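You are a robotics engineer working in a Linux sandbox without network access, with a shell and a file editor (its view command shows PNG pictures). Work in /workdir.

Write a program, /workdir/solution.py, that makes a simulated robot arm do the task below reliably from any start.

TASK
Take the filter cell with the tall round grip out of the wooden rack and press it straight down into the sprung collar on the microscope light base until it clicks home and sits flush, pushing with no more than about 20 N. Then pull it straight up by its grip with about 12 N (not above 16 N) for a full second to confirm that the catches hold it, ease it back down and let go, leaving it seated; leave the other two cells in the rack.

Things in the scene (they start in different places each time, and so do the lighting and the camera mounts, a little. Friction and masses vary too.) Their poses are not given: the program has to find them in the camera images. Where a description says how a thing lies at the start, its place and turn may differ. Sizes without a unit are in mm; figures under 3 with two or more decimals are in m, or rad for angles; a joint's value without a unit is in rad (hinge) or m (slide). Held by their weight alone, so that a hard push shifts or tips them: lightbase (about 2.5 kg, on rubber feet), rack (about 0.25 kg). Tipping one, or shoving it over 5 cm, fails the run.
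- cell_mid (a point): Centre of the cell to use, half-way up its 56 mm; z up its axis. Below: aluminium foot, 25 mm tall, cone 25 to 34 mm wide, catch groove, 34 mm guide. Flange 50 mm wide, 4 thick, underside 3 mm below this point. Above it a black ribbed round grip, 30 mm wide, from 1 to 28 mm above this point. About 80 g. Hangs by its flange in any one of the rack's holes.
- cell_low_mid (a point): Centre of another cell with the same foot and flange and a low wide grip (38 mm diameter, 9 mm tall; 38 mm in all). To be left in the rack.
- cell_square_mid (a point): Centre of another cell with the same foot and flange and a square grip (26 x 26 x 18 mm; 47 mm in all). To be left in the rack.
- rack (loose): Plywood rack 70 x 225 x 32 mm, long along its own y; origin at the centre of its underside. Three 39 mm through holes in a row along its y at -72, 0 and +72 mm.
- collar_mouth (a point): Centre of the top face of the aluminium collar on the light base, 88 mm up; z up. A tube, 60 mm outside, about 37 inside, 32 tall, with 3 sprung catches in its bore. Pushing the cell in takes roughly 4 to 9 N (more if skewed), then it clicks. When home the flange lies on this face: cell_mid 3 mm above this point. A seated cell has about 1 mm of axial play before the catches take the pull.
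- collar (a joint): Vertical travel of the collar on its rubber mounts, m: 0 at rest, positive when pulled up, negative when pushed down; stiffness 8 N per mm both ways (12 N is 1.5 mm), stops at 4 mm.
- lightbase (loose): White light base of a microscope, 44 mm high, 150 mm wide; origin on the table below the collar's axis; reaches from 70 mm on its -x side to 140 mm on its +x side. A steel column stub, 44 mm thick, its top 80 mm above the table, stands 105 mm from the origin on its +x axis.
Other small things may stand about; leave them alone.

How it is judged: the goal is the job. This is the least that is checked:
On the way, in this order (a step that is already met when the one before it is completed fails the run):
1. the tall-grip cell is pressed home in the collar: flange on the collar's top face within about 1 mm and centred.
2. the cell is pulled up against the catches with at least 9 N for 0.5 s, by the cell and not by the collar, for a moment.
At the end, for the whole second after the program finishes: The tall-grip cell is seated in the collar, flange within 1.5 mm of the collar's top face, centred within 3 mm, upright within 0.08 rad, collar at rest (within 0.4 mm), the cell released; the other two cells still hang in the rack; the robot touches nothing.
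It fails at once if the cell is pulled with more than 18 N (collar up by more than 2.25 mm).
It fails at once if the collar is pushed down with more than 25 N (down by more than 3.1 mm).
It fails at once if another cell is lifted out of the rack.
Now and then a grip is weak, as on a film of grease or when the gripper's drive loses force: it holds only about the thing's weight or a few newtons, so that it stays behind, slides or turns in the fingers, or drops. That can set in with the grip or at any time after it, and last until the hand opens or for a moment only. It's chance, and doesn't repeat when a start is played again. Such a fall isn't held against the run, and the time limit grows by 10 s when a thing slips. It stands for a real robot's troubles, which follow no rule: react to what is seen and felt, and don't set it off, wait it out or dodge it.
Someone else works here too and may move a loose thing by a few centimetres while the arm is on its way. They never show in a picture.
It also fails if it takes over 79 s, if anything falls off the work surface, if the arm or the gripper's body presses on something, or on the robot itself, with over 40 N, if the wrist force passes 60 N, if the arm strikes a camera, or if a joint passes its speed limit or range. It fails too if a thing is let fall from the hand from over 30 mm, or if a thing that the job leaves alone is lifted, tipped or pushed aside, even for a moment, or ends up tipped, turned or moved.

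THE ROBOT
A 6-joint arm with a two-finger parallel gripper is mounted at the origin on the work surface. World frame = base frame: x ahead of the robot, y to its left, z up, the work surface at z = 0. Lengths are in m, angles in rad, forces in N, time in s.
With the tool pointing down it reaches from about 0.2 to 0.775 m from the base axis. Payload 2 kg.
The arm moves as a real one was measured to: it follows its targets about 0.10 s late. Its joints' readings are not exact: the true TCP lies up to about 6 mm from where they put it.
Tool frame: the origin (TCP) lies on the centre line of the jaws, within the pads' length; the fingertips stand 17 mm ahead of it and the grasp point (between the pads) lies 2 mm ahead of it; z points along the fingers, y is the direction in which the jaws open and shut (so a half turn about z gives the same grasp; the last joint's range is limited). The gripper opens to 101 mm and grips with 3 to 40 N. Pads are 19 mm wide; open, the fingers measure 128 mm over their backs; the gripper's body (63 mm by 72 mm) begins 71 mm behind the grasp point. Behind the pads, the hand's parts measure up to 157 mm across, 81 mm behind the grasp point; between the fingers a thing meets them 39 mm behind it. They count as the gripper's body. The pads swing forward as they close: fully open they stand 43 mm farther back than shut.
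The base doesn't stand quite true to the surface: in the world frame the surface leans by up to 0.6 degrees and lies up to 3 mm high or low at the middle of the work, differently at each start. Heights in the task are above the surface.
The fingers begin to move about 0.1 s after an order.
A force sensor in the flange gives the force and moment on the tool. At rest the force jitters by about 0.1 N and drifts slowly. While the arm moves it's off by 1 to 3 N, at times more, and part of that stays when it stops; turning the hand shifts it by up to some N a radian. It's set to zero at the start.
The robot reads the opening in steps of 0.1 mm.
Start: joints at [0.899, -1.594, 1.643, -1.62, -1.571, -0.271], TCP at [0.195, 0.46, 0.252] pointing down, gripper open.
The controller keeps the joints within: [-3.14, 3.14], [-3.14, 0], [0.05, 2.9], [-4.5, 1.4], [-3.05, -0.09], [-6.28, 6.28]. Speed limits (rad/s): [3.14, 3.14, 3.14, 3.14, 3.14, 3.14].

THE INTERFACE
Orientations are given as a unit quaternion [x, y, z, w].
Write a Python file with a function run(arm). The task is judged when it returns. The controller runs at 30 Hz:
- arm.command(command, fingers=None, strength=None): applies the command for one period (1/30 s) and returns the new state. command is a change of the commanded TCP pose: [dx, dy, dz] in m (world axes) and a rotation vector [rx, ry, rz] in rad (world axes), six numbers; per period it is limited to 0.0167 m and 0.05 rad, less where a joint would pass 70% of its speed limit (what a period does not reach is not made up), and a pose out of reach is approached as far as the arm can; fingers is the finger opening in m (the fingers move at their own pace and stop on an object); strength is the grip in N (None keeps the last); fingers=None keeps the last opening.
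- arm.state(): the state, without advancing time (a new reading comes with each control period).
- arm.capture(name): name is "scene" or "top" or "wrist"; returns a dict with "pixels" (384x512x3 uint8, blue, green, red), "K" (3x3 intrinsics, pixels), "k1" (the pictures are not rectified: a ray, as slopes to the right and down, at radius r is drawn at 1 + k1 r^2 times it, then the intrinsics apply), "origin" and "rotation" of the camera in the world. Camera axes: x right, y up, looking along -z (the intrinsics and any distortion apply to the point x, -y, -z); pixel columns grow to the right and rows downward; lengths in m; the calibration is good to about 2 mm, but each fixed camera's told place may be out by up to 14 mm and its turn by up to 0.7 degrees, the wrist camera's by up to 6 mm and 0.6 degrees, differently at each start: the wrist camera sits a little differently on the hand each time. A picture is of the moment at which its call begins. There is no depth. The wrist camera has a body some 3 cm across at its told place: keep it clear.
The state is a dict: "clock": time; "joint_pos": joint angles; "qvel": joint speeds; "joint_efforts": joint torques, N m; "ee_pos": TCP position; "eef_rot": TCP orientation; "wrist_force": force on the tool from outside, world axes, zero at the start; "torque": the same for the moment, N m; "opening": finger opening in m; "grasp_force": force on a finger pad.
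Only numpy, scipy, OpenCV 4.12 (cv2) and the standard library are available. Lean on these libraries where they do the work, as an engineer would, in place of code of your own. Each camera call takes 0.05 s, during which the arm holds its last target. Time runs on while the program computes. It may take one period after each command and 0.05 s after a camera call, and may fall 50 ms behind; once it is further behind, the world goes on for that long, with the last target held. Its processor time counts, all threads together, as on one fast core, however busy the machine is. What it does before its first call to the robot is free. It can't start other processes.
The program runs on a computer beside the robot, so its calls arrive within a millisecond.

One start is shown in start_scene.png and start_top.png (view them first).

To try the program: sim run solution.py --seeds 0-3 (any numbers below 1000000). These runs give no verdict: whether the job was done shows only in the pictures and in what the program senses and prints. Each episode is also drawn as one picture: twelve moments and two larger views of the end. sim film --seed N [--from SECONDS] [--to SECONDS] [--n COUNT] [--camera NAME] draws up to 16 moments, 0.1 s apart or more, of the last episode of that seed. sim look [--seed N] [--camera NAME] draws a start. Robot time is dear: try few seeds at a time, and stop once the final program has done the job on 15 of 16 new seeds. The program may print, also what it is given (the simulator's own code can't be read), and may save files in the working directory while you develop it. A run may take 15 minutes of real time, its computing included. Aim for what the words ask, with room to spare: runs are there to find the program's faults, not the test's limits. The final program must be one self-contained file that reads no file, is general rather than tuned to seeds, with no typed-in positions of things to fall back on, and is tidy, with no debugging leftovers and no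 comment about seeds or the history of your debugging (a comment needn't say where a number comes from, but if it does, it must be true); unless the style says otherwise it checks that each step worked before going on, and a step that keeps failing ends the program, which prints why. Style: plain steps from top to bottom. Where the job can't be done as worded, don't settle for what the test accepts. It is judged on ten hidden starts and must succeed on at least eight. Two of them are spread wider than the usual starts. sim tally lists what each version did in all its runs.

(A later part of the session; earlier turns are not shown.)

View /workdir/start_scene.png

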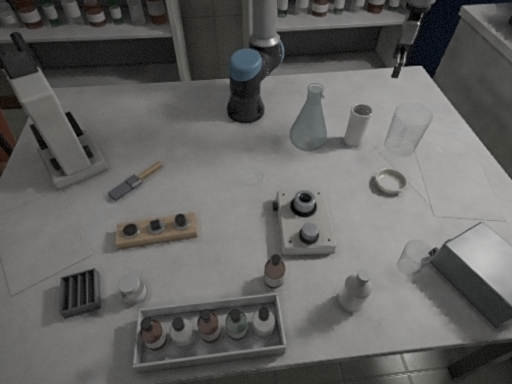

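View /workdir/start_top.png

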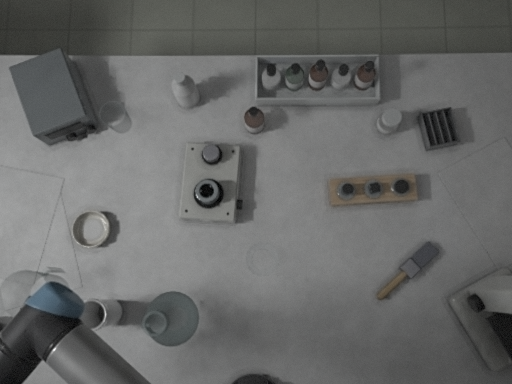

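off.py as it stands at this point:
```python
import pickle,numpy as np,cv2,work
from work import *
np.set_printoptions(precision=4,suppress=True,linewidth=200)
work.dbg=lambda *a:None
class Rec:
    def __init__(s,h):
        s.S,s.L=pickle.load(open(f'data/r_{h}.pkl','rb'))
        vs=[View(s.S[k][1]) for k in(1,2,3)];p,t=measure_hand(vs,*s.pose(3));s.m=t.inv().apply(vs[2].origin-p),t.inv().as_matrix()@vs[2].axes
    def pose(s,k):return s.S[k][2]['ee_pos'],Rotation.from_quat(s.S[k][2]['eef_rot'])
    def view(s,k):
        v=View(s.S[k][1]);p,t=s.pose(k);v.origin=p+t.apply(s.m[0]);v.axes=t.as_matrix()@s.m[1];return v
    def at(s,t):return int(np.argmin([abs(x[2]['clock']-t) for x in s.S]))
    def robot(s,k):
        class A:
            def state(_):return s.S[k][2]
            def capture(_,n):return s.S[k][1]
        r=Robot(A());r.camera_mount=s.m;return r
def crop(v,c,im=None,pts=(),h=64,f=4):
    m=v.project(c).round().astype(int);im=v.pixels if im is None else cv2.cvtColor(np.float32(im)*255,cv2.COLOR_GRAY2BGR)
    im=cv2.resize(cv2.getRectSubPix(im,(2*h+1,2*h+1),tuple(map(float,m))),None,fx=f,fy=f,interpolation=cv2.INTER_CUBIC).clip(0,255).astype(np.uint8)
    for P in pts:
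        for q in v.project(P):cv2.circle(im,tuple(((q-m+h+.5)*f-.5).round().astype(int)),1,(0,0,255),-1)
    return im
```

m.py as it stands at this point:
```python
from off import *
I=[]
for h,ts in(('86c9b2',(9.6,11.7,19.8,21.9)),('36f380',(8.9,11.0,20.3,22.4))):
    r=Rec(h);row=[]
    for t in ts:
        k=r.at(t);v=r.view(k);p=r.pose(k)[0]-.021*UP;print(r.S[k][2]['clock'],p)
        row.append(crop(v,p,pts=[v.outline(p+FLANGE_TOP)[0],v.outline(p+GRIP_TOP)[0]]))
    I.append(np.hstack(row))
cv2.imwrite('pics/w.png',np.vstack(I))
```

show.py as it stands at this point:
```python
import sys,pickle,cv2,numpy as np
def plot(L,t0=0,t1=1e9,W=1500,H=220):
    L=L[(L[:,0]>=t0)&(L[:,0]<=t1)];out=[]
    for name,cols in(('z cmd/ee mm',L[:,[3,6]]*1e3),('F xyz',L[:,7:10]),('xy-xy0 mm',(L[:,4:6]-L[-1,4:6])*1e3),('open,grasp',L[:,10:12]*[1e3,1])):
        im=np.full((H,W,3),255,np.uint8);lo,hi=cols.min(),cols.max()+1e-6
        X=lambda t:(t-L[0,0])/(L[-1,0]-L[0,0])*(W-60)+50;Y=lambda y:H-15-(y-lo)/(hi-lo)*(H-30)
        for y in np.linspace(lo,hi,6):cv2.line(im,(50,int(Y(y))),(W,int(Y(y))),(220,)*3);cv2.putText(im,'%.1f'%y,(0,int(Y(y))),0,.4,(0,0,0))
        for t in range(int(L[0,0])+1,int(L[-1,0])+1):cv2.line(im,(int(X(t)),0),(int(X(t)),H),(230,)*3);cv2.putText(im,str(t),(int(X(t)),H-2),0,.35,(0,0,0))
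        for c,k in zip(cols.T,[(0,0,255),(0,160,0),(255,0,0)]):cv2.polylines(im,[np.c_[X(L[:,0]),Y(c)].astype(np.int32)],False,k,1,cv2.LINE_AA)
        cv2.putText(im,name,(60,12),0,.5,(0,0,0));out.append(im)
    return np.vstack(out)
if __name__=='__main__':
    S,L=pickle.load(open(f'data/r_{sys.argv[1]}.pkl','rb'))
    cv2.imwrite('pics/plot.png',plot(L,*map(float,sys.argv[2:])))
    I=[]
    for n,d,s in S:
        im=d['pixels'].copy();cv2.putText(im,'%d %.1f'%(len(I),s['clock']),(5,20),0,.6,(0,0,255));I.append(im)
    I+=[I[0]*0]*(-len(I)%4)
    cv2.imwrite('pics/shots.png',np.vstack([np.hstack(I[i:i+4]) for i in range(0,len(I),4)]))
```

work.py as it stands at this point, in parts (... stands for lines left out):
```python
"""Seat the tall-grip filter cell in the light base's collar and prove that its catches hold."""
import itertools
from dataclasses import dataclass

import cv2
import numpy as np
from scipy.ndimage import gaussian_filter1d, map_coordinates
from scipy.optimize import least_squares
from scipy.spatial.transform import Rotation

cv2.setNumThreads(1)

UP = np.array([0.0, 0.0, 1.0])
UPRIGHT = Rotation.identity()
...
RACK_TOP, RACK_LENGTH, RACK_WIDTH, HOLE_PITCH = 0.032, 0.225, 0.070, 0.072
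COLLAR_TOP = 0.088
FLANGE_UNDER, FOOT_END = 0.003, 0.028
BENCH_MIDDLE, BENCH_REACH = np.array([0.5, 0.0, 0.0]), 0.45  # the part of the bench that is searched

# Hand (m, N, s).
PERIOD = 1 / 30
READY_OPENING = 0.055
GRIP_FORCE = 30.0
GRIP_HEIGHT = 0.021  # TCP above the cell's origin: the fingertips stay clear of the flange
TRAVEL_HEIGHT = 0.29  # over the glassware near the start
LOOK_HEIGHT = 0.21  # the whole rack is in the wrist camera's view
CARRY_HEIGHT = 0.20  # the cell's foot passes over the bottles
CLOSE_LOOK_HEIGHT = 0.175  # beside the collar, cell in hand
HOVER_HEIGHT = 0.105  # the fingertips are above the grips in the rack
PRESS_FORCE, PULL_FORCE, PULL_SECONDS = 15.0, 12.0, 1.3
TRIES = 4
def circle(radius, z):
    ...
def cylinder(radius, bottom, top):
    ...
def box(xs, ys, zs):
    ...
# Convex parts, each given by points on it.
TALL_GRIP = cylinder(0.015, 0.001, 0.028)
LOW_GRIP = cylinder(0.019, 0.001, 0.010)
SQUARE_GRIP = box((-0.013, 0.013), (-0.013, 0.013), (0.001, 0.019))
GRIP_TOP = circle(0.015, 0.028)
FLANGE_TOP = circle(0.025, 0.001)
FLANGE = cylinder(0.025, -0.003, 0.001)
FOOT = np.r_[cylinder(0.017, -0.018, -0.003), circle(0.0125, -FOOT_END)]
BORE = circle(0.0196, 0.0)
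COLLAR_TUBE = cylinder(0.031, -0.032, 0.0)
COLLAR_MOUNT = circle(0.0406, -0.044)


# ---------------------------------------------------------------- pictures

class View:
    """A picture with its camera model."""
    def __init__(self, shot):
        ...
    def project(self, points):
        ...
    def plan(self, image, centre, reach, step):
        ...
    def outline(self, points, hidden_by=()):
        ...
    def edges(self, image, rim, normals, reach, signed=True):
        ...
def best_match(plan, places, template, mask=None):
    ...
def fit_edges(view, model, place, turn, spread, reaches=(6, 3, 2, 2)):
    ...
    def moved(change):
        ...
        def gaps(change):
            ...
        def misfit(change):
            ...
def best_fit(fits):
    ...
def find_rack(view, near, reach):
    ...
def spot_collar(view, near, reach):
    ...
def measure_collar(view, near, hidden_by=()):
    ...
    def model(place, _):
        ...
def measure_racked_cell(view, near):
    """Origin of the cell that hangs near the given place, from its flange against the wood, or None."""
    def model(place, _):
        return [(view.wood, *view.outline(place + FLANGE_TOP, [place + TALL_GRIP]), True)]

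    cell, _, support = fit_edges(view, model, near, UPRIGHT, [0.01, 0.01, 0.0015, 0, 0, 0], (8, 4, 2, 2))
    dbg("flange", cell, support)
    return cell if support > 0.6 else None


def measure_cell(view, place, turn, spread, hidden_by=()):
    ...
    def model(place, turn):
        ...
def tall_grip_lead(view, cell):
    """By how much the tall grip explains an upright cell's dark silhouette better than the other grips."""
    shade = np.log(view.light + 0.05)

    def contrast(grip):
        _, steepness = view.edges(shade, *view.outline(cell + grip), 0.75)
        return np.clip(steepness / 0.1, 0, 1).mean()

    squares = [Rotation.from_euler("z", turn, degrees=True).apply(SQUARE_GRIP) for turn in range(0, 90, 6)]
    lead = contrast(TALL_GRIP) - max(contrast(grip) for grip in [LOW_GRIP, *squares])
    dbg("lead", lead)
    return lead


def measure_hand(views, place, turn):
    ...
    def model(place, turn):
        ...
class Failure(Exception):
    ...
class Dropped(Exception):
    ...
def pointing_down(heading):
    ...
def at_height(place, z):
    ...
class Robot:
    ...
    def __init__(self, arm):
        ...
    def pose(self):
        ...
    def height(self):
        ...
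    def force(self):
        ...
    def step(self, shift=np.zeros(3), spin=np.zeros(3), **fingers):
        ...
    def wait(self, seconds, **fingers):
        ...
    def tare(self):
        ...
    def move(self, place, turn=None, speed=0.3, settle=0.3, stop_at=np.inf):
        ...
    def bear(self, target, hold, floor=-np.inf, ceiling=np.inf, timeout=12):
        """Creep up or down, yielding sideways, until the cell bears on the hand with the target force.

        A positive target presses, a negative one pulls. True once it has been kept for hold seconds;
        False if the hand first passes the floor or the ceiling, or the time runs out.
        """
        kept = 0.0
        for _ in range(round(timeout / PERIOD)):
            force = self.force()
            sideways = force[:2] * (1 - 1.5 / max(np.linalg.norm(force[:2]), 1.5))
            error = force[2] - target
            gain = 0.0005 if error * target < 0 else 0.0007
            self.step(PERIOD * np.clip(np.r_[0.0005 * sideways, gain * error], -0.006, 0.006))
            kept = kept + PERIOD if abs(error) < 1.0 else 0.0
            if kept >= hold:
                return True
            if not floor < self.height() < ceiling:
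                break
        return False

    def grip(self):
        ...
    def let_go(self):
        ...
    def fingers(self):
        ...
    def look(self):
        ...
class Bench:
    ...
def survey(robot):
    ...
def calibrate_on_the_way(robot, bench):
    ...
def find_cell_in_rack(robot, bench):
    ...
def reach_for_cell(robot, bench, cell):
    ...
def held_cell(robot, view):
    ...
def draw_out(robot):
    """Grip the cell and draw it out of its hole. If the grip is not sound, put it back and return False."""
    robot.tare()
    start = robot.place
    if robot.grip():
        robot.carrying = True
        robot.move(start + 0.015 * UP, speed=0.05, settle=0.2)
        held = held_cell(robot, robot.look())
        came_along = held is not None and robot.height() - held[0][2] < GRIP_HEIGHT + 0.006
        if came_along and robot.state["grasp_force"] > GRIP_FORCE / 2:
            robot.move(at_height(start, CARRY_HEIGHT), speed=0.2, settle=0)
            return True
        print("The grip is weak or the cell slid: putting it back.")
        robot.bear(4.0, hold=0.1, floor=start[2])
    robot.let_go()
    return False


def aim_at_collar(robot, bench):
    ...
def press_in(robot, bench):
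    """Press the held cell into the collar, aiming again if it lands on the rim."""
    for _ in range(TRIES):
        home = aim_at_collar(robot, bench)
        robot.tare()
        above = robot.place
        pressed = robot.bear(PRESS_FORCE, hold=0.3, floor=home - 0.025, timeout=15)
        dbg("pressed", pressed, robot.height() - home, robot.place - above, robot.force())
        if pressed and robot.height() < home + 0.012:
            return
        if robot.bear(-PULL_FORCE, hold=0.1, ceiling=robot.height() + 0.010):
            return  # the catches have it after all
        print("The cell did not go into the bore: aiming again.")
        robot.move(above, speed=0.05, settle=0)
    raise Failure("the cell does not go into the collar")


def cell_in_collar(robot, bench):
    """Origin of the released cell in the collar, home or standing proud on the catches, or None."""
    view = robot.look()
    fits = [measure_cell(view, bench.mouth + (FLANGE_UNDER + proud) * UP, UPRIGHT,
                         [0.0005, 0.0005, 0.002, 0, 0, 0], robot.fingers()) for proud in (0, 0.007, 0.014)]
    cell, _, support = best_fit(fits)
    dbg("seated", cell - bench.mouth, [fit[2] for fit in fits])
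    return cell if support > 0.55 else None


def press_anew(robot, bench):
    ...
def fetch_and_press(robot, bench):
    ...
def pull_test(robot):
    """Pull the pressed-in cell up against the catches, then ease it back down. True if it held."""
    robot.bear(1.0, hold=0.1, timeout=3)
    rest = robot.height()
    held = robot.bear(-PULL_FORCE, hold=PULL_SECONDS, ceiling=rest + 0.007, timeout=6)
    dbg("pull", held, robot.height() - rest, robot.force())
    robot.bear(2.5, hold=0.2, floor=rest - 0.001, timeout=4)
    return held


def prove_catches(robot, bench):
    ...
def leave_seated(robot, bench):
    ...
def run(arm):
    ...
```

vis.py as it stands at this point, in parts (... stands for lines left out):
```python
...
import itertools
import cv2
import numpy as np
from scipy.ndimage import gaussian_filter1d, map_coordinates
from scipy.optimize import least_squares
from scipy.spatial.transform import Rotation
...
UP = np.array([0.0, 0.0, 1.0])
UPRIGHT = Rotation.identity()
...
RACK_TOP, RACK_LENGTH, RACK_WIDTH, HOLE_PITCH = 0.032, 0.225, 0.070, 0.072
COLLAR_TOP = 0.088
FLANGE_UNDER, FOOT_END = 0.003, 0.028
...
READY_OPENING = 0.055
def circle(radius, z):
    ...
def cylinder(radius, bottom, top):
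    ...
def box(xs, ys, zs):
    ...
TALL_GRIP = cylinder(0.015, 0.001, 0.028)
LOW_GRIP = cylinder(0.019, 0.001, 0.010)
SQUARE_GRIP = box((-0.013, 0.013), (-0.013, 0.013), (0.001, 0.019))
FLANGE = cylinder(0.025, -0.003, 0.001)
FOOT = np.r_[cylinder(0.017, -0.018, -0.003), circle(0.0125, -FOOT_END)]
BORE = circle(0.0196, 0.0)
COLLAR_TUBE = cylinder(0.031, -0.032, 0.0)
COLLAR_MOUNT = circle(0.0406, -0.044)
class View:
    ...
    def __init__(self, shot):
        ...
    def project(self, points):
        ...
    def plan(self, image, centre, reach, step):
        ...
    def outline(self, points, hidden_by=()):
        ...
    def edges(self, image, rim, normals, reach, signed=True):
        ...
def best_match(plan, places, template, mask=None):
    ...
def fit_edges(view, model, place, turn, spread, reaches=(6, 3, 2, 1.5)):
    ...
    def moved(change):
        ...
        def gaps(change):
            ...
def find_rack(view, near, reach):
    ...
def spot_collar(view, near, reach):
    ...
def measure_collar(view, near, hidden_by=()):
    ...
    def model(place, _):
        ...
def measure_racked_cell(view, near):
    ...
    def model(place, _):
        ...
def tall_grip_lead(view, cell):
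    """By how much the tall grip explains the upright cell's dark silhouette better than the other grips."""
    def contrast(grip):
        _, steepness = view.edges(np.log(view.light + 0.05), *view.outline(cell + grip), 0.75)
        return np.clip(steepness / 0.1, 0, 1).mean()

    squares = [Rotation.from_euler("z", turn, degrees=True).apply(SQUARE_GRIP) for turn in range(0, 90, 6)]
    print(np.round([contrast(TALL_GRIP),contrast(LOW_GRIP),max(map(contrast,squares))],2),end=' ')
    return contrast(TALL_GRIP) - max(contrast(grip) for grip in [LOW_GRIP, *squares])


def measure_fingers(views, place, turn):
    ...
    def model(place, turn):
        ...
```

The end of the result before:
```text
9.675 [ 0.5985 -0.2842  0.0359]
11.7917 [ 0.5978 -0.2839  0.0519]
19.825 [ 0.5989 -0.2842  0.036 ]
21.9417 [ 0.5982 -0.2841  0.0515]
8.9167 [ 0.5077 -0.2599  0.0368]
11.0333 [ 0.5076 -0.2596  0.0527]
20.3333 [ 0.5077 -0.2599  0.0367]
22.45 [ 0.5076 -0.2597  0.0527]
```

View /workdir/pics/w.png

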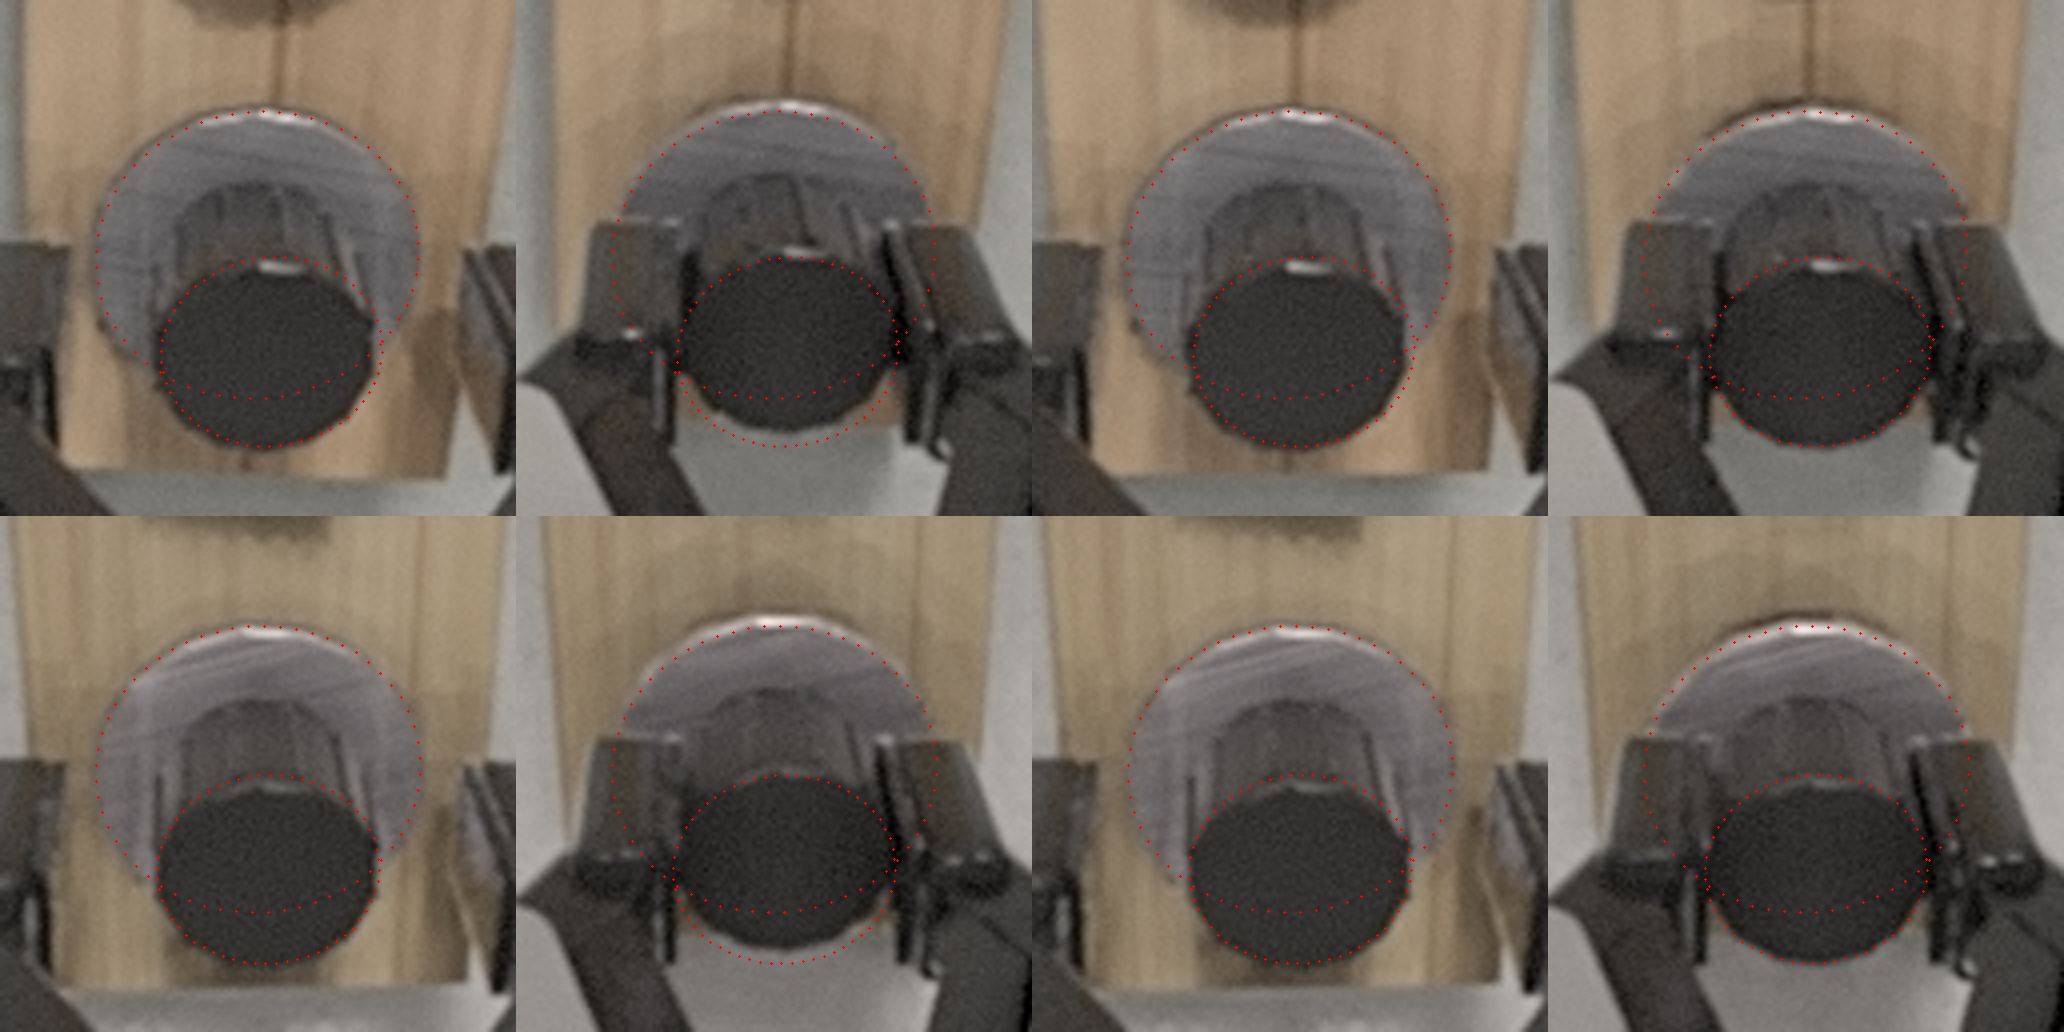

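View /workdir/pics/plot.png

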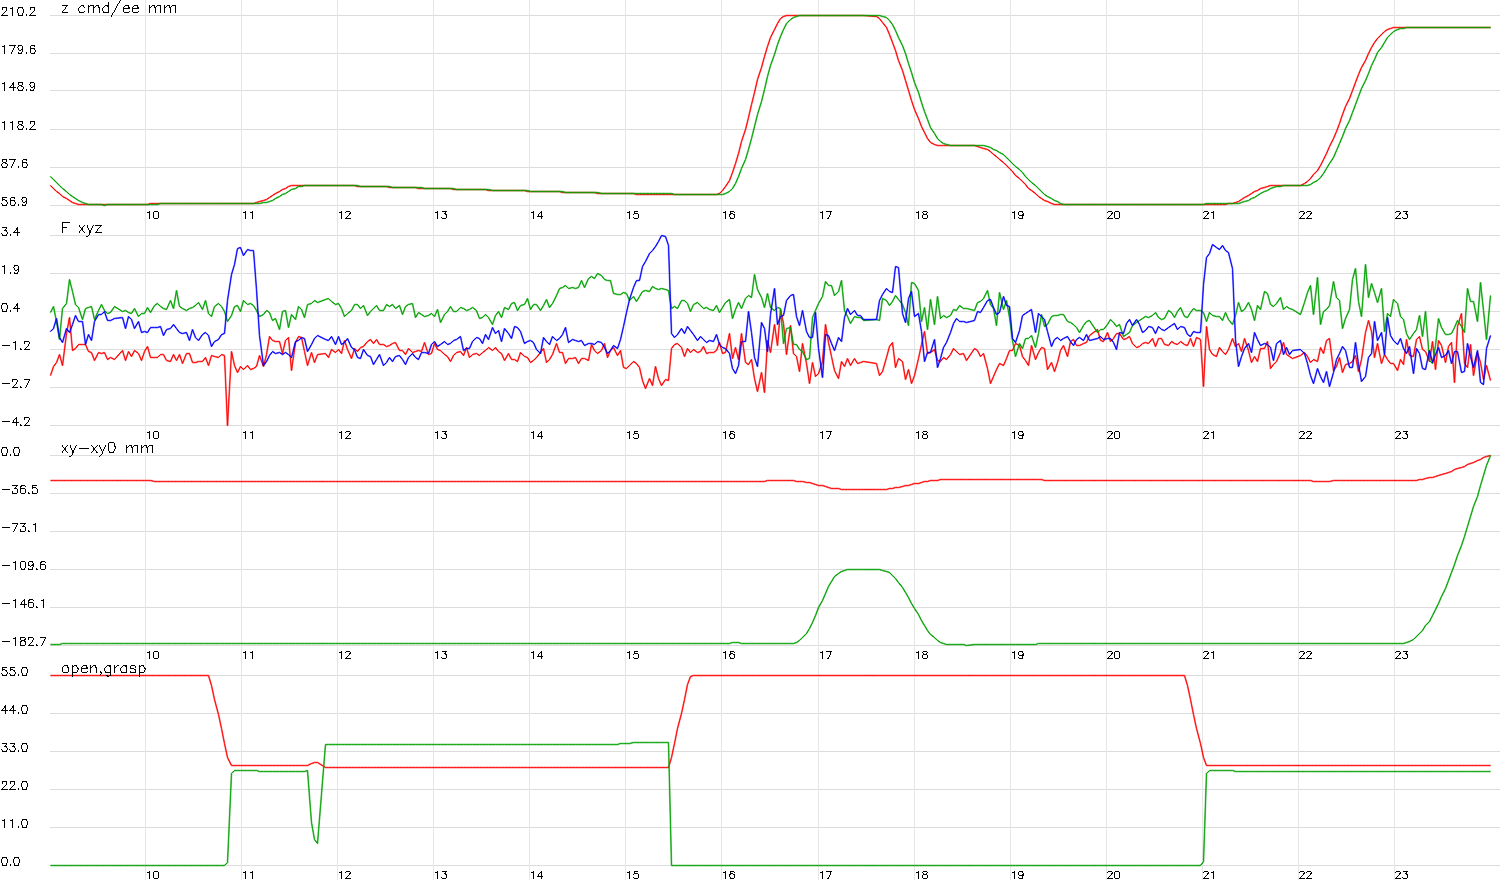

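```bash
cd /workdir; cat > m.py <<'E'
from off import *
import glob
def two(view,near,reach,mr=.033):
    step=.002
    plan, places = view.plan(view.light, np.r_[near[:2], COLLAR_TOP], reach + 0.036, step)
    radius = np.hypot(*np.mgrid[-18:19, -18:19]) * step
    T = cv2.GaussianBlur(((radius > 0.019) & (radius < 0.030)).astype(np.float32), (0, 0), 1)
    s=np.nan_to_num(cv2.matchTemplate(plan,T,cv2.TM_CCOEFF_NORMED,mask=(radius<mr).astype(np.float32)),posinf=0,neginf=0)
    i,j=np.unravel_index(s.argmax(),s.shape);a=s[i,j];s[max(i-12,0):i+12,max(j-12,0):j+12]=0
    i,j=np.unravel_index(s.argmax(),s.shape)
    return '%.2f/%.2f'%(a,s.max())
for f in sorted(glob.glob('data/r_*.pkl')):
    r=Rec(f[7:-4]);v=View(r.S[0][1]);o=[two(v,BENCH_MIDDLE,.45,m) for m in(.028,.033,.036)]
    ks=[k for k,x in enumerate(r.S) if x[0]=='wrist' and abs(x[2]['ee_pos'][2]-.2)<.002 and x[2]['opening']<.04]
    if ks:o+=['wrist']+[two(r.view(ks[0]),spot_collar(v,BENCH_MIDDLE,.45),.08,m) for m in(.028,.033)]
    print(f[7:-4],*o)
E
python3 m.py
```

```text
03729c 0.96/0.89 0.92/0.52 0.84/0.39 wrist 0.95/0.58 0.90/0.42
03968c 0.96/0.92 0.81/0.59 0.68/0.44
1d9ef7 0.96/0.86 0.83/0.49 0.71/0.36 wrist 0.95/0.63 0.76/0.38
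36f380 0.98/0.95 0.94/0.62 0.89/0.48 wrist 0.94/0.40 0.85/0.28
4d3629 0.93/0.93 0.86/0.61 0.77/0.53 wrist 0.95/0.53 0.84/0.40
4e34fd 0.94/0.87 0.83/0.59 0.73/0.41 wrist 0.93/0.50 0.89/0.33
575225 0.95/0.93 0.80/0.55 0.68/0.38 wrist 0.94/0.58 0.88/0.37
595241 0.97/0.91 0.82/0.60 0.69/0.50 wrist 0.93/0.51 0.86/0.37
86c9b2 0.96/0.94 0.79/0.61 0.65/0.58 wrist 0.93/0.53 0.88/0.38
8790cd 0.98/0.94 0.85/0.57 0.74/0.45 wrist 0.94/0.52 0.85/0.40
985f58 0.96/0.92 0.83/0.63 0.71/0.55 wrist 0.94/0.50 0.88/0.31
9967d6 0.97/0.91 0.83/0.54 0.71/0.41 wrist 0.94/0.57 0.86/0.43
9f7c62 0.97/0.91 0.86/0.50 0.75/0.44
a54867 0.98/0.92 0.88/0.57 0.79/0.44 wrist 0.94/0.58 0.84/0.37
c7a94c 0.97/0.90 0.83/0.63 0.68/0.59 wrist 0.96/0.54 0.90/0.37
d003219 0.96/0.89 0.90/0.59 0.82/0.43
d0655a1 0.97/0.93 0.83/0.61 0.70/0.58
d1973b8 0.97/0.93 0.94/0.62 0.88/0.50
d4a98da 0.96/0.90 0.79/0.59 0.64/0.54
d6b1d73 0.97/0.95 0.79/0.61 0.65/0.43
dc69e3d 0.97/0.95 0.86/0.61 0.75/0.44 wrist 0.94/0.91 0.87/0.61
efba54 0.97/0.92 0.90/0.59 0.82/0.46 wrist 0.94/0.55 0.87/0.40
f3fc1f 0.98/0.91 0.87/0.62 0.75/0.50 wrist 0.92/0.46 0.83/0.33
```

```bash
cd /workdir; python3 - <<'E'
s=open('work.py').read()
s=s.replace('''            gain = 0.0005 if error * target < 0 else 0.0007
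            self.step(PERIOD * np.clip(np.r_[0.0005 * sideways, gain * error], -0.006, 0.006))
''','''            self.step(PERIOD * np.clip(YIELD * np.r_[sideways, error], -CREEP_SPEED, CREEP_SPEED))
''').replace("TRIES = 4\n","YIELD, CREEP_SPEED = 0.0005, 0.006  # m/s for each newton of force error, and the most m/s\nTRIES = 4\n")
s=s.replace("robot.bear(4.0, hold=0.1, floor=start[2])","robot.bear(7.0, hold=0.1, floor=start[2])")
s=s.replace('''FOOT = np.r_[cylinder(0.017, -0.018, -0.003), circle(0.0125, -FOOT_END)]\n''','')
s=s.replace("BORE = circle(0.0196, 0.0)","BORE = circle(0.0196, 0.0)  # as it looks at the mouth").replace("COLLAR_MOUNT = circle(0.0406, -0.044)","COLLAR_MOUNT = circle(0.0406, -0.044)  # the black ring at the collar's foot")
s=s.replace('''    lead = contrast(TALL_GRIP) - max(contrast(grip) for grip in [LOW_GRIP, *squares])
    dbg("lead", lead)
    return lead
''','''    return contrast(TALL_GRIP) - max(contrast(grip) for grip in [LOW_GRIP, *squares])
''')
s=s.replace('''        if pressed and robot.height() < home + 0.012:
''','''        if pressed and robot.height() < home + 0.012:
            print(f"Pressed the cell in with {robot.force()[2]:.1f} N.")
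''')
s=s.replace('''    robot.bear(2.5, hold''','''    print(f"Pulled with {-robot.force()[2]:.1f} N; the hand rose {1000 * (robot.height() - rest):.1f} mm.")
    robot.bear(2.5, hold''')
s=s.replace("return cell if support > 0.55 else None","return cell if support > 0.6 else None")
s=s.replace('''"""Seat the tall-grip filter cell in the light base's collar and prove that its catches hold."""''','''"""Seat the tall-grip filter cell in the light base's collar and prove that its catches hold.

The top camera finds the rack and the collar roughly. The wrist camera, calibrated on the
fingertips, measures them closely just before each is approached. Pressing and pulling are
controlled by the wrist force. The steps are at the end of the file, in order; run() lists them.
"""''')
open('work.py','w').write(s)
open('solution.py','w').write(''.join(l for l in s.splitlines(True) if not l.strip().startswith('dbg(')))
E
grep -c dbg solution.py; sim run solution.py --seeds 100-107 | grep -v drawn
```

```text
0
seed 100: ran (33.05 s, 0.45 s of it while the program computed)
  peaks (forces smoothed over 0.04 s; joint_speed as a share of its limit): {'wrist_N': 13.57, 'joint_speed': 0.36}
  printed:
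    Pressed the cell in with 14.6 N.
    Pulled with 11.6 N; the hand rose 3.5 mm.
    Done: the cell is seated and held the pull.
seed 101: ran (32.32 s, 0.45 s of it while the program computed)
  peaks (forces smoothed over 0.04 s; joint_speed as a share of its limit): {'wrist_N': 13.82, 'joint_speed': 0.3}
  printed:
    Pressed the cell in with 14.7 N.
    Pulled with 11.8 N; the hand rose 3.5 mm.
    Done: the cell is seated and held the pull.
seed 102: ran (34.15 s, 0.45 s of it while the program computed)
  peaks (forces smoothed over 0.04 s; joint_speed as a share of its limit): {'wrist_N': 13.38, 'joint_speed': 0.26}; upsets: ['lightbase was moved 26 mm at 14.3 s']
  printed:
    Pressed the cell in with 14.7 N.
    Pulled with 11.6 N; the hand rose 3.5 mm.
    Done: the cell is seated and held the pull.
seed 103: ran (35.19 s, 0.44 s of it while the program computed)
  peaks (forces smoothed over 0.04 s; joint_speed as a share of its limit): {'wrist_N': 13.5, 'joint_speed': 0.2}; upsets: ['lightbase was moved 18 mm at 15.4 s']
  printed:
    Pressed the cell in with 14.6 N.
    Pulled with 12.0 N; the hand rose 3.6 mm.
    Done: the cell is seated and held the pull.
seed 104: ran (33.32 s, 0.33 s of it while the program computed)
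  peaks (forces smoothed over 0.04 s; joint_speed as a share of its limit): {'wrist_N': 13.77, 'joint_speed': 0.35}
  printed:
    Pressed the cell in with 14.4 N.
    Pulled with 11.8 N; the hand rose 3.3 mm.
    Done: the cell is seated and held the pull.
seed 105: ran (34.94 s, 0.44 s of it while the program computed)
  peaks (forces smoothed over 0.04 s; joint_speed as a share of its limit): {'wrist_N': 27.48, 'joint_speed': 0.29}; upsets: ['lightbase was moved 29 mm at 15.1 s']
  printed:
    Pressed the cell in with 14.4 N.
    Pulled with 12.1 N; the hand rose 3.5 mm.
    Done: the cell is seated and held the pull.
seed 106: ran (34.11 s, 0.44 s of it while the program computed)
  peaks (forces smoothed over 0.04 s; joint_speed as a share of its limit): {'wrist_N': 14.44, 'joint_speed': 0.23}
  printed:
    Pressed the cell in with 14.9 N.
    Pulled with 11.5 N; the hand rose 3.5 mm.
    Done: the cell is seated and held the pull.
seed 107: ran (34.18 s, 0.41 s of it while the program computed)
  peaks (forces smoothed over 0.04 s; joint_speed as a share of its limit): {'wrist_N': 13.39, 'joint_speed': 0.36}
  printed:
    Pressed the cell in with 14.5 N.
    Pulled with 11.8 N; the hand rose 3.4 mm.
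    Done: the cell is seated and held the pull.
8 run
```

```bash
cd /workdir; ls pics | grep _105; cp pics/film_*_105.png pics/a.png; cat work.py tail.py > dev.py; sim run dev.py --seeds 105 | tee o.txt; python3 show.py $(grep ' rec ' o.txt | awk '{print $2}') 8
```

View /workdir/pics/a.png

View /workdir/pics/plot.png

```text
film_52_105.png
seed 105: ran (35.1 s, 0.4 s of it while the program computed)
  peaks (forces smoothed over 0.04 s; joint_speed as a share of its limit): {'wrist_N': 28.68, 'joint_speed': 0.29}; upsets: ['lightbase was moved 29 mm at 15.1 s']
  printed:
      6.5 fingers 1.0
      7.4 flange [ 0.4874 -0.2723  0.0341] 0.7209
      7.5 flange [ 0.4767 -0.199   0.0337] 1.0
      7.5 flange [ 0.4649 -0.1262  0.0352] 1.0
      8.5 flange [ 0.4883 -0.2707  0.0337] 0.9778
      9.8 flange [ 0.4885 -0.2709  0.0339] 1.0
      11.2 grip 0.0292 28.4611
      12.0 held [ 0.0004  0.0001 -0.0224] [0.0254 0.0132 0.    ] [0.8247 0.8265 0.3679]
      16.9 collar [0.5789 0.2916 0.089 ] 1.0
      17.0 held [ 0.0005  0.0004 -0.0221] [0.0282 0.0113 0.    ] [0.8384 0.8673 0.3672]
      17.9 collar [0.5786 0.2913 0.0914] 0.9828
      26.0 pressed True -0.0032 [-0.0005 -0.0015 -0.0377] [-1.5781 -0.9422 14.3961]
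    Pressed the cell in with 14.4 N.
      30.1 pull True 0.0035 [  1.5565   0.3321 -11.6917]
    Pulled with 11.7 N; the hand rose 3.5 mm.
      32.8 free [ 0.4793 -0.7076  0.5693]
      33.7 seated [-0.0007  0.      0.0041] [0.6951 0.7195 0.4146]
    Done: the cell is seated and held the pull.
    rec 461730
seed 105 drawn, picture: /workdir/pics/film_53_105.png
1 run
```

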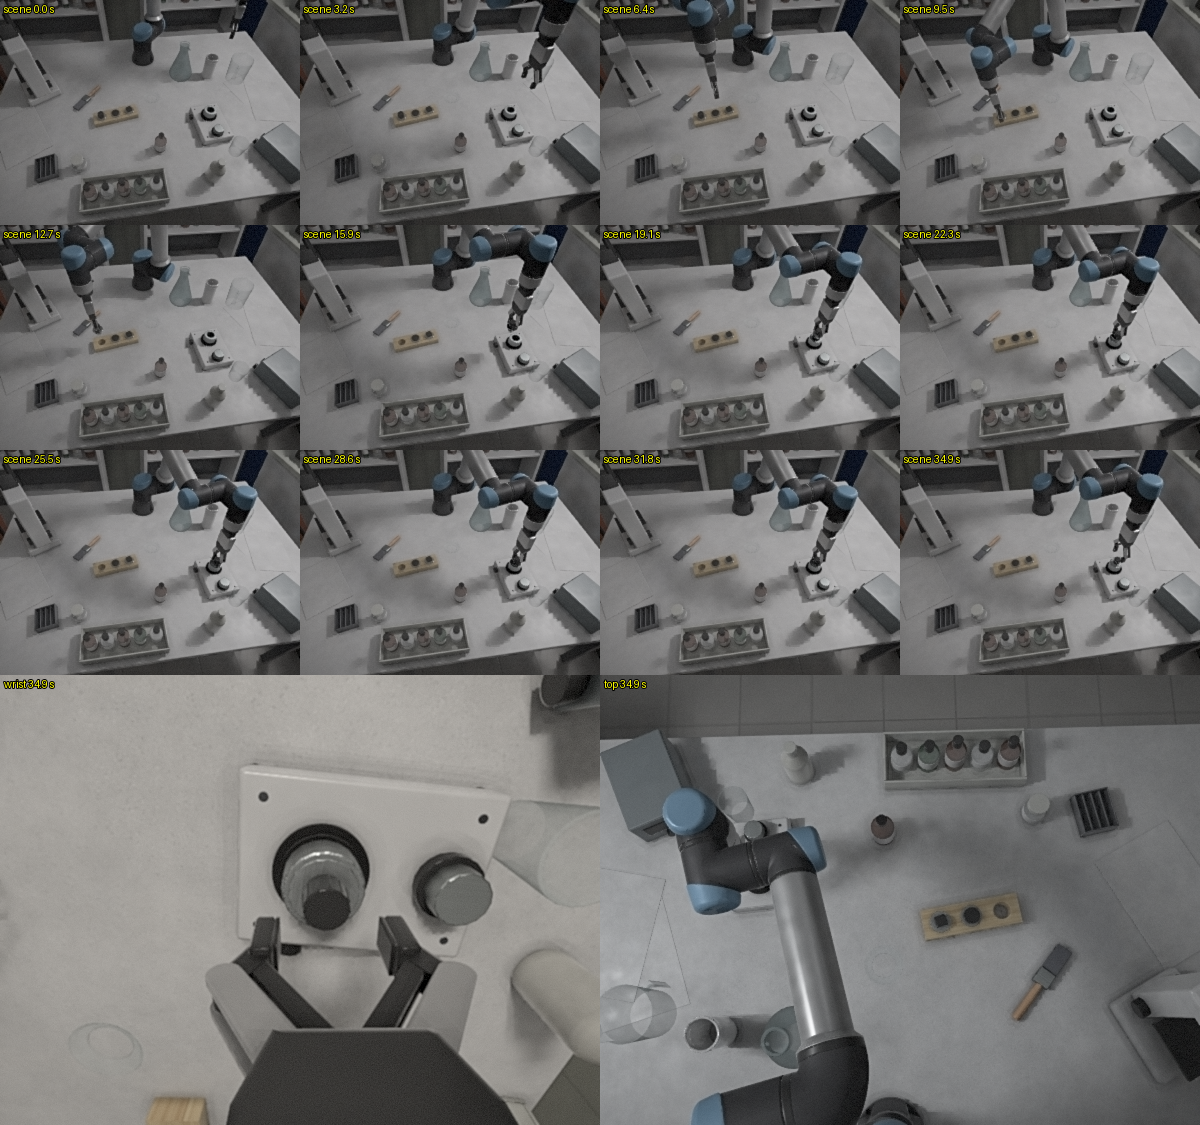

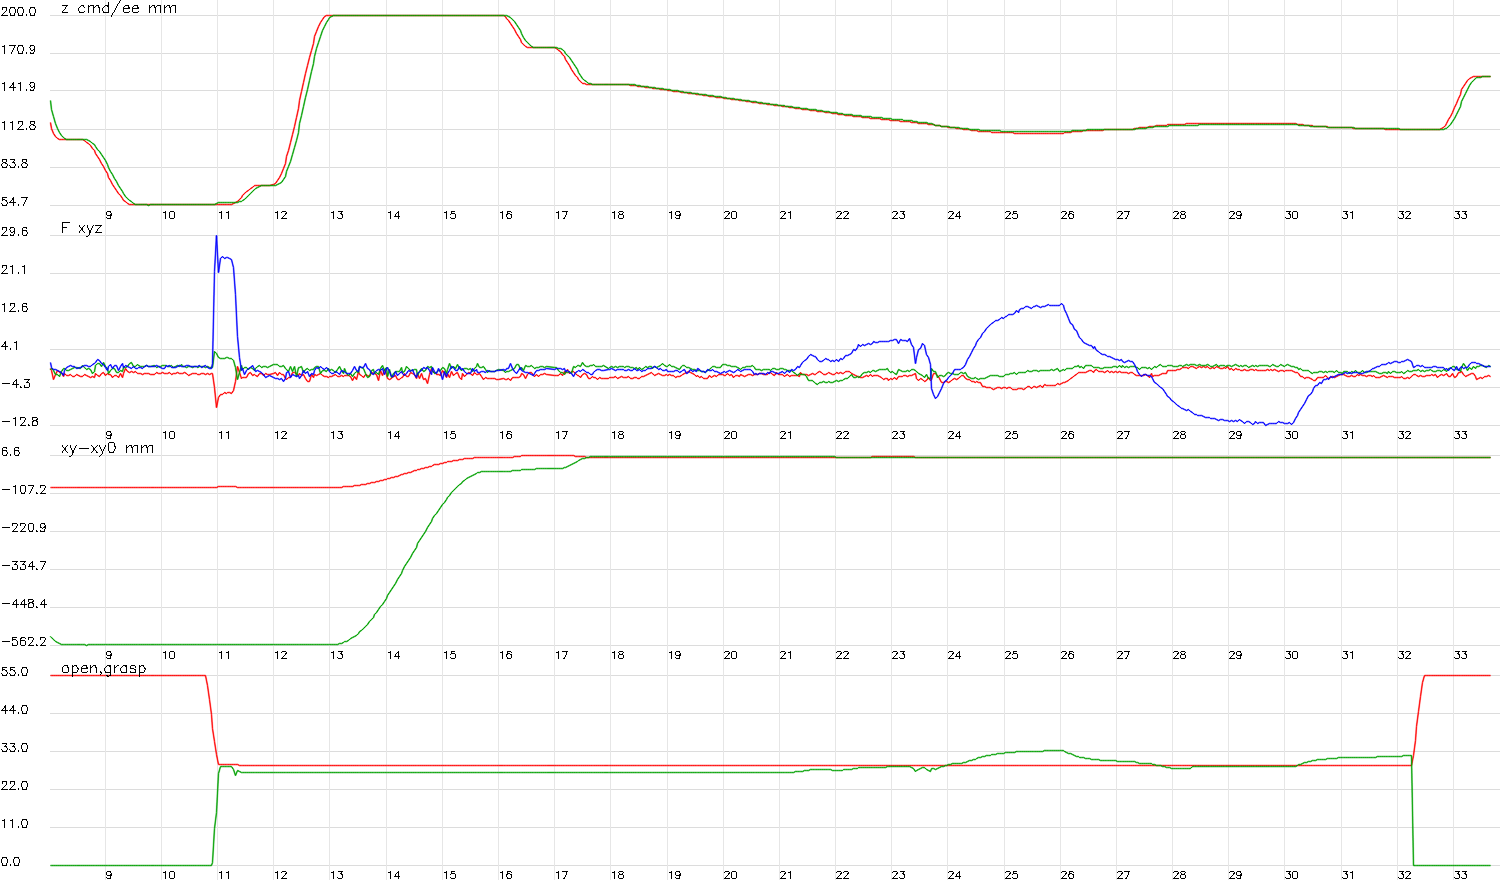

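```bash
cd /workdir; cat > m.py <<'E'
from off import *
import glob
r=Rec('461730');L=r.L;print(L[(L[:,0]>10.7)&(L[:,0]<11.5)][:,[0,3,6,7,8,9,10,11]])
row=[]
for t in(8.4,9.7,11.9,16.9):
    k=r.at(t);v=r.view(k);p=r.pose(k)[0]-.021*UP if t>9 else np.array([.4883,-.2707,.0337])
    row.append(crop(v,p,pts=[v.outline(p+FLANGE_TOP)[0],v.outline(p+GRIP_TOP)[0]]))
vs=[View(r.S[k][1]) for k in(1,2,3)];p,t=r.pose(3);p0,t0=measure_hand(vs,p,t);print(t.inv().apply(p-p0),(t.inv()*t0).as_rotvec())
v=r.view(3);P=[p+t.apply(np.array([[.0095,s*y,z] for s in(1,-1)])) for y,z in((.0315,.0075),(.0375,.0075),(.0405,.003),(.0405,-.012))]
row2=[crop(r.view(k),r.pose(k)[0],h=85,f=3,pts=[r.pose(k)[0]+r.pose(k)[1].apply(np.array([[.0095,s*y,z] for s in(1,-1)])) for y,z in((.0315,.0075),(.0375,.0075),(.0405,.003),(.0405,-.012))]) for k in(1,2,3,6)]
cv2.imwrite('pics/w.png',np.vstack([np.hstack(row)[:,:2052],np.hstack(row2)]))
for f in sorted(glob.glob('data/r_*.pkl')):
    S,L=pickle.load(open(f,'rb'));i=np.argmax(L[:,11]>.5)
    if i:print(f[7:-4],(L[i-3:i+8,9]-L[i-8,9]).max().round(1),end='; ')
E
python3 m.py
```

View /workdir/pics/w.png

```text
[[10.7167  0.0549  0.0549 -1.3198  0.2095  0.0542  0.055   0.    ]
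 [10.75    0.0549  0.0549 -1.3532  0.2111  0.1897  0.055   0.    ]
 [10.7833  0.0549  0.0549 -1.6398  0.0978  0.3631  0.055   0.    ]
 [10.8167  0.0549  0.0549 -1.3814  0.1327 -0.0429  0.052   0.    ]
 [10.85    0.0549  0.0549 -1.4878 -0.0065 -0.1918  0.0478  0.    ]
 [10.8833  0.0549  0.0549 -1.3078  0.0526 -0.2815  0.0437  0.    ]
 [10.9167  0.0549  0.0549 -1.4312 -0.0289  0.9808  0.0394  0.8221]
 [10.95    0.0549  0.0554 -4.4251  3.5708 21.4402  0.0357 10.5719]
 [10.9833  0.0549  0.056  -8.8971  3.1407 29.605   0.0321 15.2437]
 [11.0167  0.0549  0.0566 -6.6129  2.3279 21.2578  0.0292 26.6255]
 [11.05    0.0549  0.0566 -6.1214  2.0086 24.4535  0.0292 28.4103]
 [11.0833  0.0549  0.0567 -6.0863  2.0818 24.7665  0.0292 28.5169]
 [11.1167  0.0549  0.0567 -5.6501  1.9212 24.359   0.0292 28.4723]
 [11.15    0.0549  0.0567 -5.7751  2.1836 24.667   0.0292 28.4662]
 [11.1833  0.0549  0.0567 -5.5343  2.2123 24.5915  0.0292 28.4633]
 [11.2167  0.0549  0.0567 -5.6887  1.9941 24.4044  0.0292 28.4611]
 [11.25    0.0551  0.0567 -5.8524  2.0535 24.1293  0.0292 28.4217]
 [11.2833  0.0555  0.0567 -5.1016  1.4722 22.4368  0.0292 27.7958]
 [11.3167  0.0563  0.0567 -3.2124 -0.0098 16.3706  0.0292 25.941 ]
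 [11.35    0.0574  0.0569  0.2355 -2.6142  6.9846  0.029  27.2235]
 [11.3833  0.0586  0.057  -1.1809 -1.0262  2.2461  0.0289 27.048 ]
 [11.4167  0.0601  0.0573 -2.3752  0.5271 -0.5597  0.0289 26.6964]
 [11.45    0.0616  0.0581 -2.1338 -0.5451 -0.1445  0.0289 26.6969]
 [11.4833  0.0632  0.0592 -2.1968 -0.0403 -1.4818  0.0289 26.7001]]
[ 0.0005 -0.0057 -0.0003] [ 0.0011  0.     -0.0019]
03729c 14.7; 03968c 2.7; 1d9ef7 3.8; 36f380 2.5; 461730 29.3; 4d3629 3.2; 4e34fd 2.7; 575225 2.9; 595241 3.7; 86c9b2 3.5; 8790cd 3.6; 985f58 3.3; 9967d6 3.2; a54867 3.9; c7a94c 6.4; d003219 4.4; d0655a1 6.4; d1973b8 6.6; d4a98da 2.5; d6b1d73 3.9; dc69e3d 3.6; efba54 3.6; f3fc1f 2.4;
```

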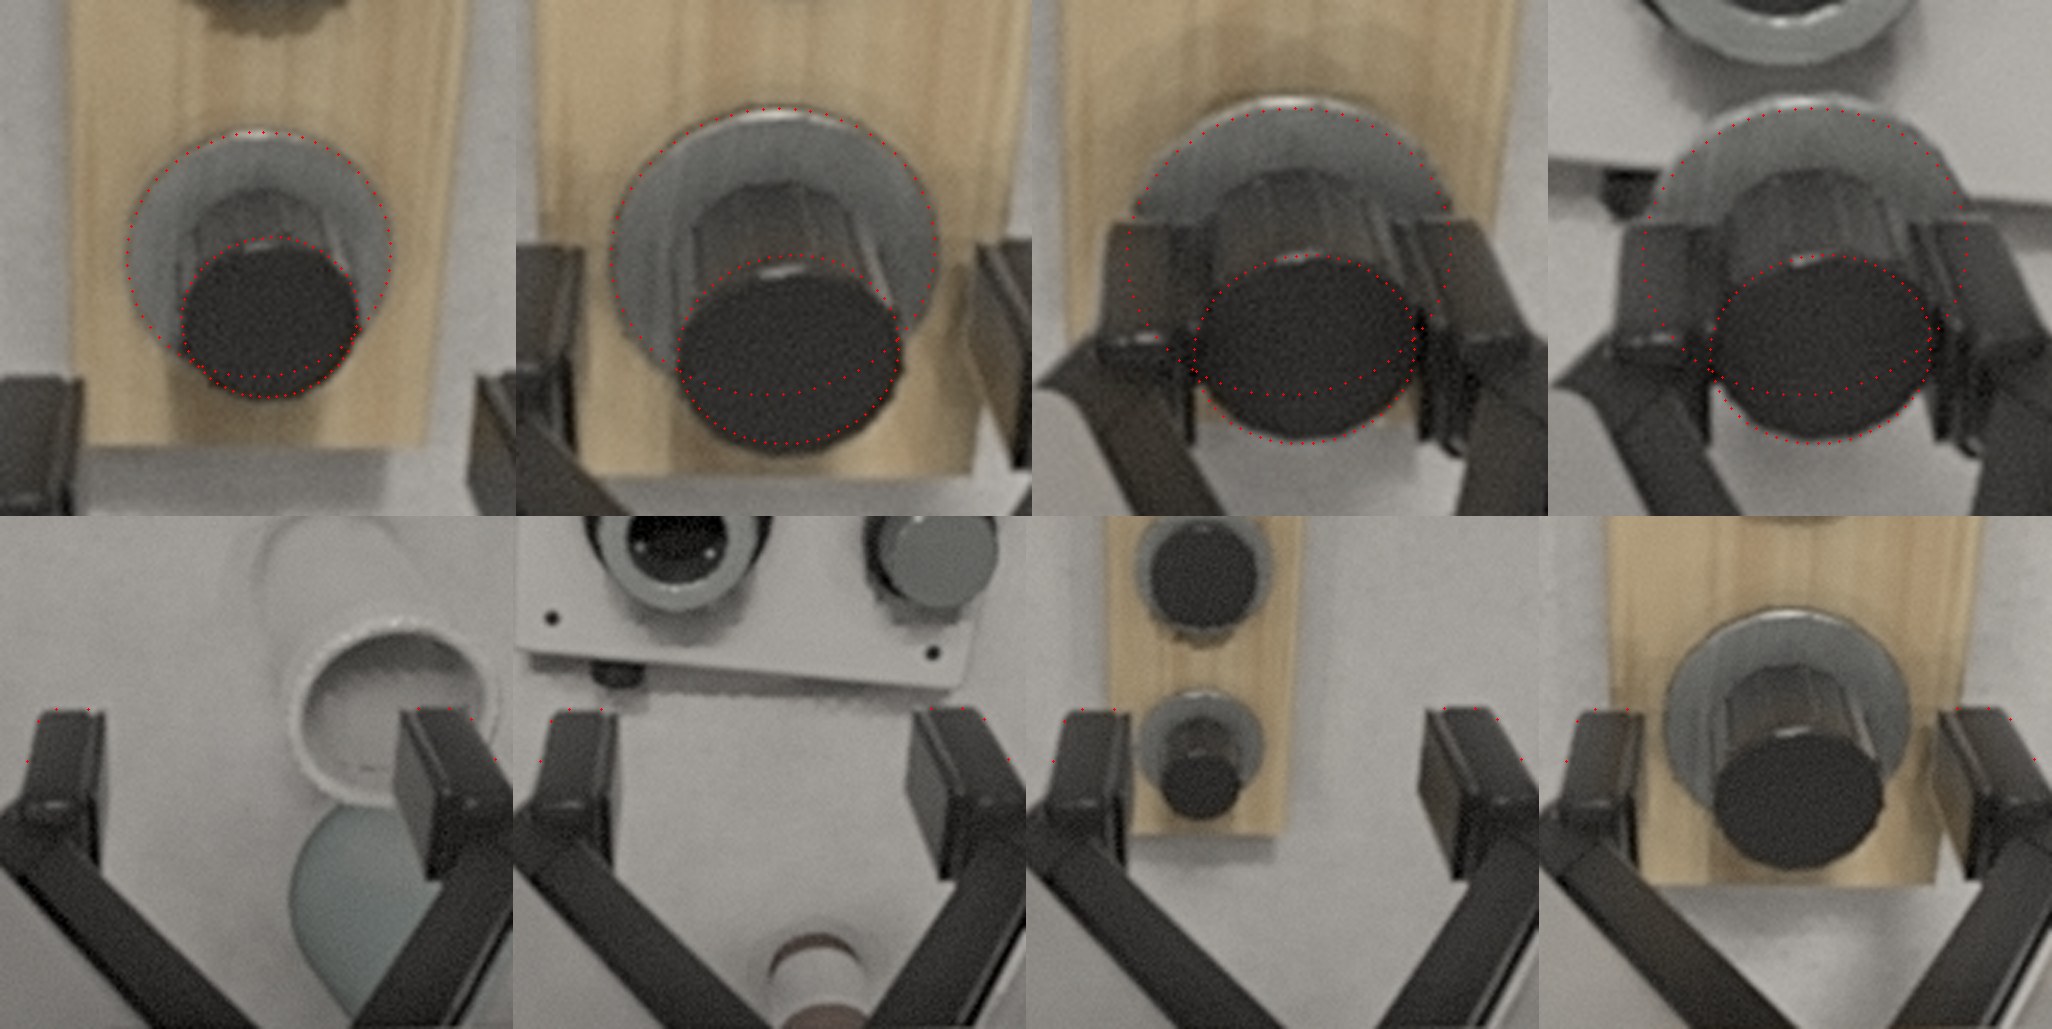

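```bash
cd /workdir; sed -i 's/^GRIP_HEIGHT = 0.021 /GRIP_HEIGHT = 0.025 /' work.py; grep -v '^ *dbg(' work.py > solution.py; sim run solution.py --seeds 105 | grep -v drawn; sim run solution.py --seeds 200-207 | grep -v drawn
```

```text
seed 105: ran (35.09 s, 0.42 s of it while the program computed)
  peaks (forces smoothed over 0.04 s; joint_speed as a share of its limit): {'wrist_N': 13.65, 'joint_speed': 0.29}; upsets: ['lightbase was moved 29 mm at 15.0 s']
  printed:
    Pressed the cell in with 14.6 N.
    Pulled with 12.0 N; the hand rose 3.5 mm.
    Done: the cell is seated and held the pull.
1 run
seed 200: ran (33.32 s, 0.46 s of it while the program computed)
  peaks (forces smoothed over 0.04 s; joint_speed as a share of its limit): {'wrist_N': 13.85, 'joint_speed': 0.21}
  printed:
    Pressed the cell in with 14.4 N.
    Pulled with 12.0 N; the hand rose 2.9 mm.
    Done: the cell is seated and held the pull.
seed 201: ran (33.91 s, 0.44 s of it while the program computed)
  peaks (forces smoothed over 0.04 s; joint_speed as a share of its limit): {'wrist_N': 13.2, 'joint_speed': 0.21}
  printed:
    Pressed the cell in with 14.8 N.
    Pulled with 12.0 N; the hand rose 3.6 mm.
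    Done: the cell is seated and held the pull.
seed 202: ran (33.87 s, 0.43 s of it while the program computed)
  peaks (forces smoothed over 0.04 s; joint_speed as a share of its limit): {'wrist_N': 14.23, 'joint_speed': 0.33}
  printed:
    Pressed the cell in with 14.4 N.
    Pulled with 11.9 N; the hand rose 3.7 mm.
    Done: the cell is seated and held the pull.
seed 203: ran (54.01 s, 0.49 s of it while the program computed)
  peaks (forces smoothed over 0.04 s; joint_speed as a share of its limit): {'wrist_N': 14.92, 'joint_speed': 0.26}; upsets: ['lightbase was moved 23 mm at 14.9 s']
  printed:
    Pressed the cell in with 14.3 N.
    Pulled with 0.5 N; the hand rose 7.1 mm.
    The pull did not hold: gripping and pressing anew.
    Pulled with 3.4 N; the hand rose 7.1 mm.
    The pull did not hold: gripping and pressing anew.
    Pulled with 12.0 N; the hand rose 3.5 mm.
    Done: the cell is seated and held the pull.
seed 204: ran (43.97 s, 0.42 s of it while the program computed)
  peaks (forces smoothed over 0.04 s; joint_speed as a share of its limit): {'wrist_N': 14.52, 'joint_speed': 0.29}
  printed:
    Pressed the cell in with 14.3 N.
    Pulled with 1.1 N; the hand rose 7.1 mm.
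    The pull did not hold: gripping and pressing anew.
    Pulled with 12.0 N; the hand rose 3.5 mm.
    Done: the cell is seated and held the pull.
seed 205: ran (33.37 s, 0.41 s of it while the program computed)
  peaks (forces smoothed over 0.04 s; joint_speed as a share of its limit): {'wrist_N': 13.52, 'joint_speed': 0.22}; upsets: ['lightbase was moved 21 mm at 13.5 s']
  printed:
    Pressed the cell in with 14.5 N.
    Pulled with 11.9 N; the hand rose 3.7 mm.
    Done: the cell is seated and held the pull.
seed 206: ran (34.46 s, 0.42 s of it while the program computed)
  peaks (forces smoothed over 0.04 s; joint_speed as a share of its limit): {'wrist_N': 14.76, 'joint_speed': 0.31}; upsets: ['lightbase was moved 22 mm at 15.0 s']
  printed:
    Pressed the cell in with 14.6 N.
    Pulled with 11.8 N; the hand rose 3.5 mm.
    Done: the cell is seated and held the pull.
seed 207: ran (34.14 s, 0.41 s of it while the program computed)
  peaks (forces smoothed over 0.04 s; joint_speed as a share of its limit): {'wrist_N': 13.54, 'joint_speed': 0.21}; upsets: ['lightbase was moved 16 mm at 3.1 s']
  printed:
    Pressed the cell in with 14.6 N.
    Pulled with 11.7 N; the hand rose 3.5 mm.
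    Done: the cell is seated and held the pull.
8 run
```

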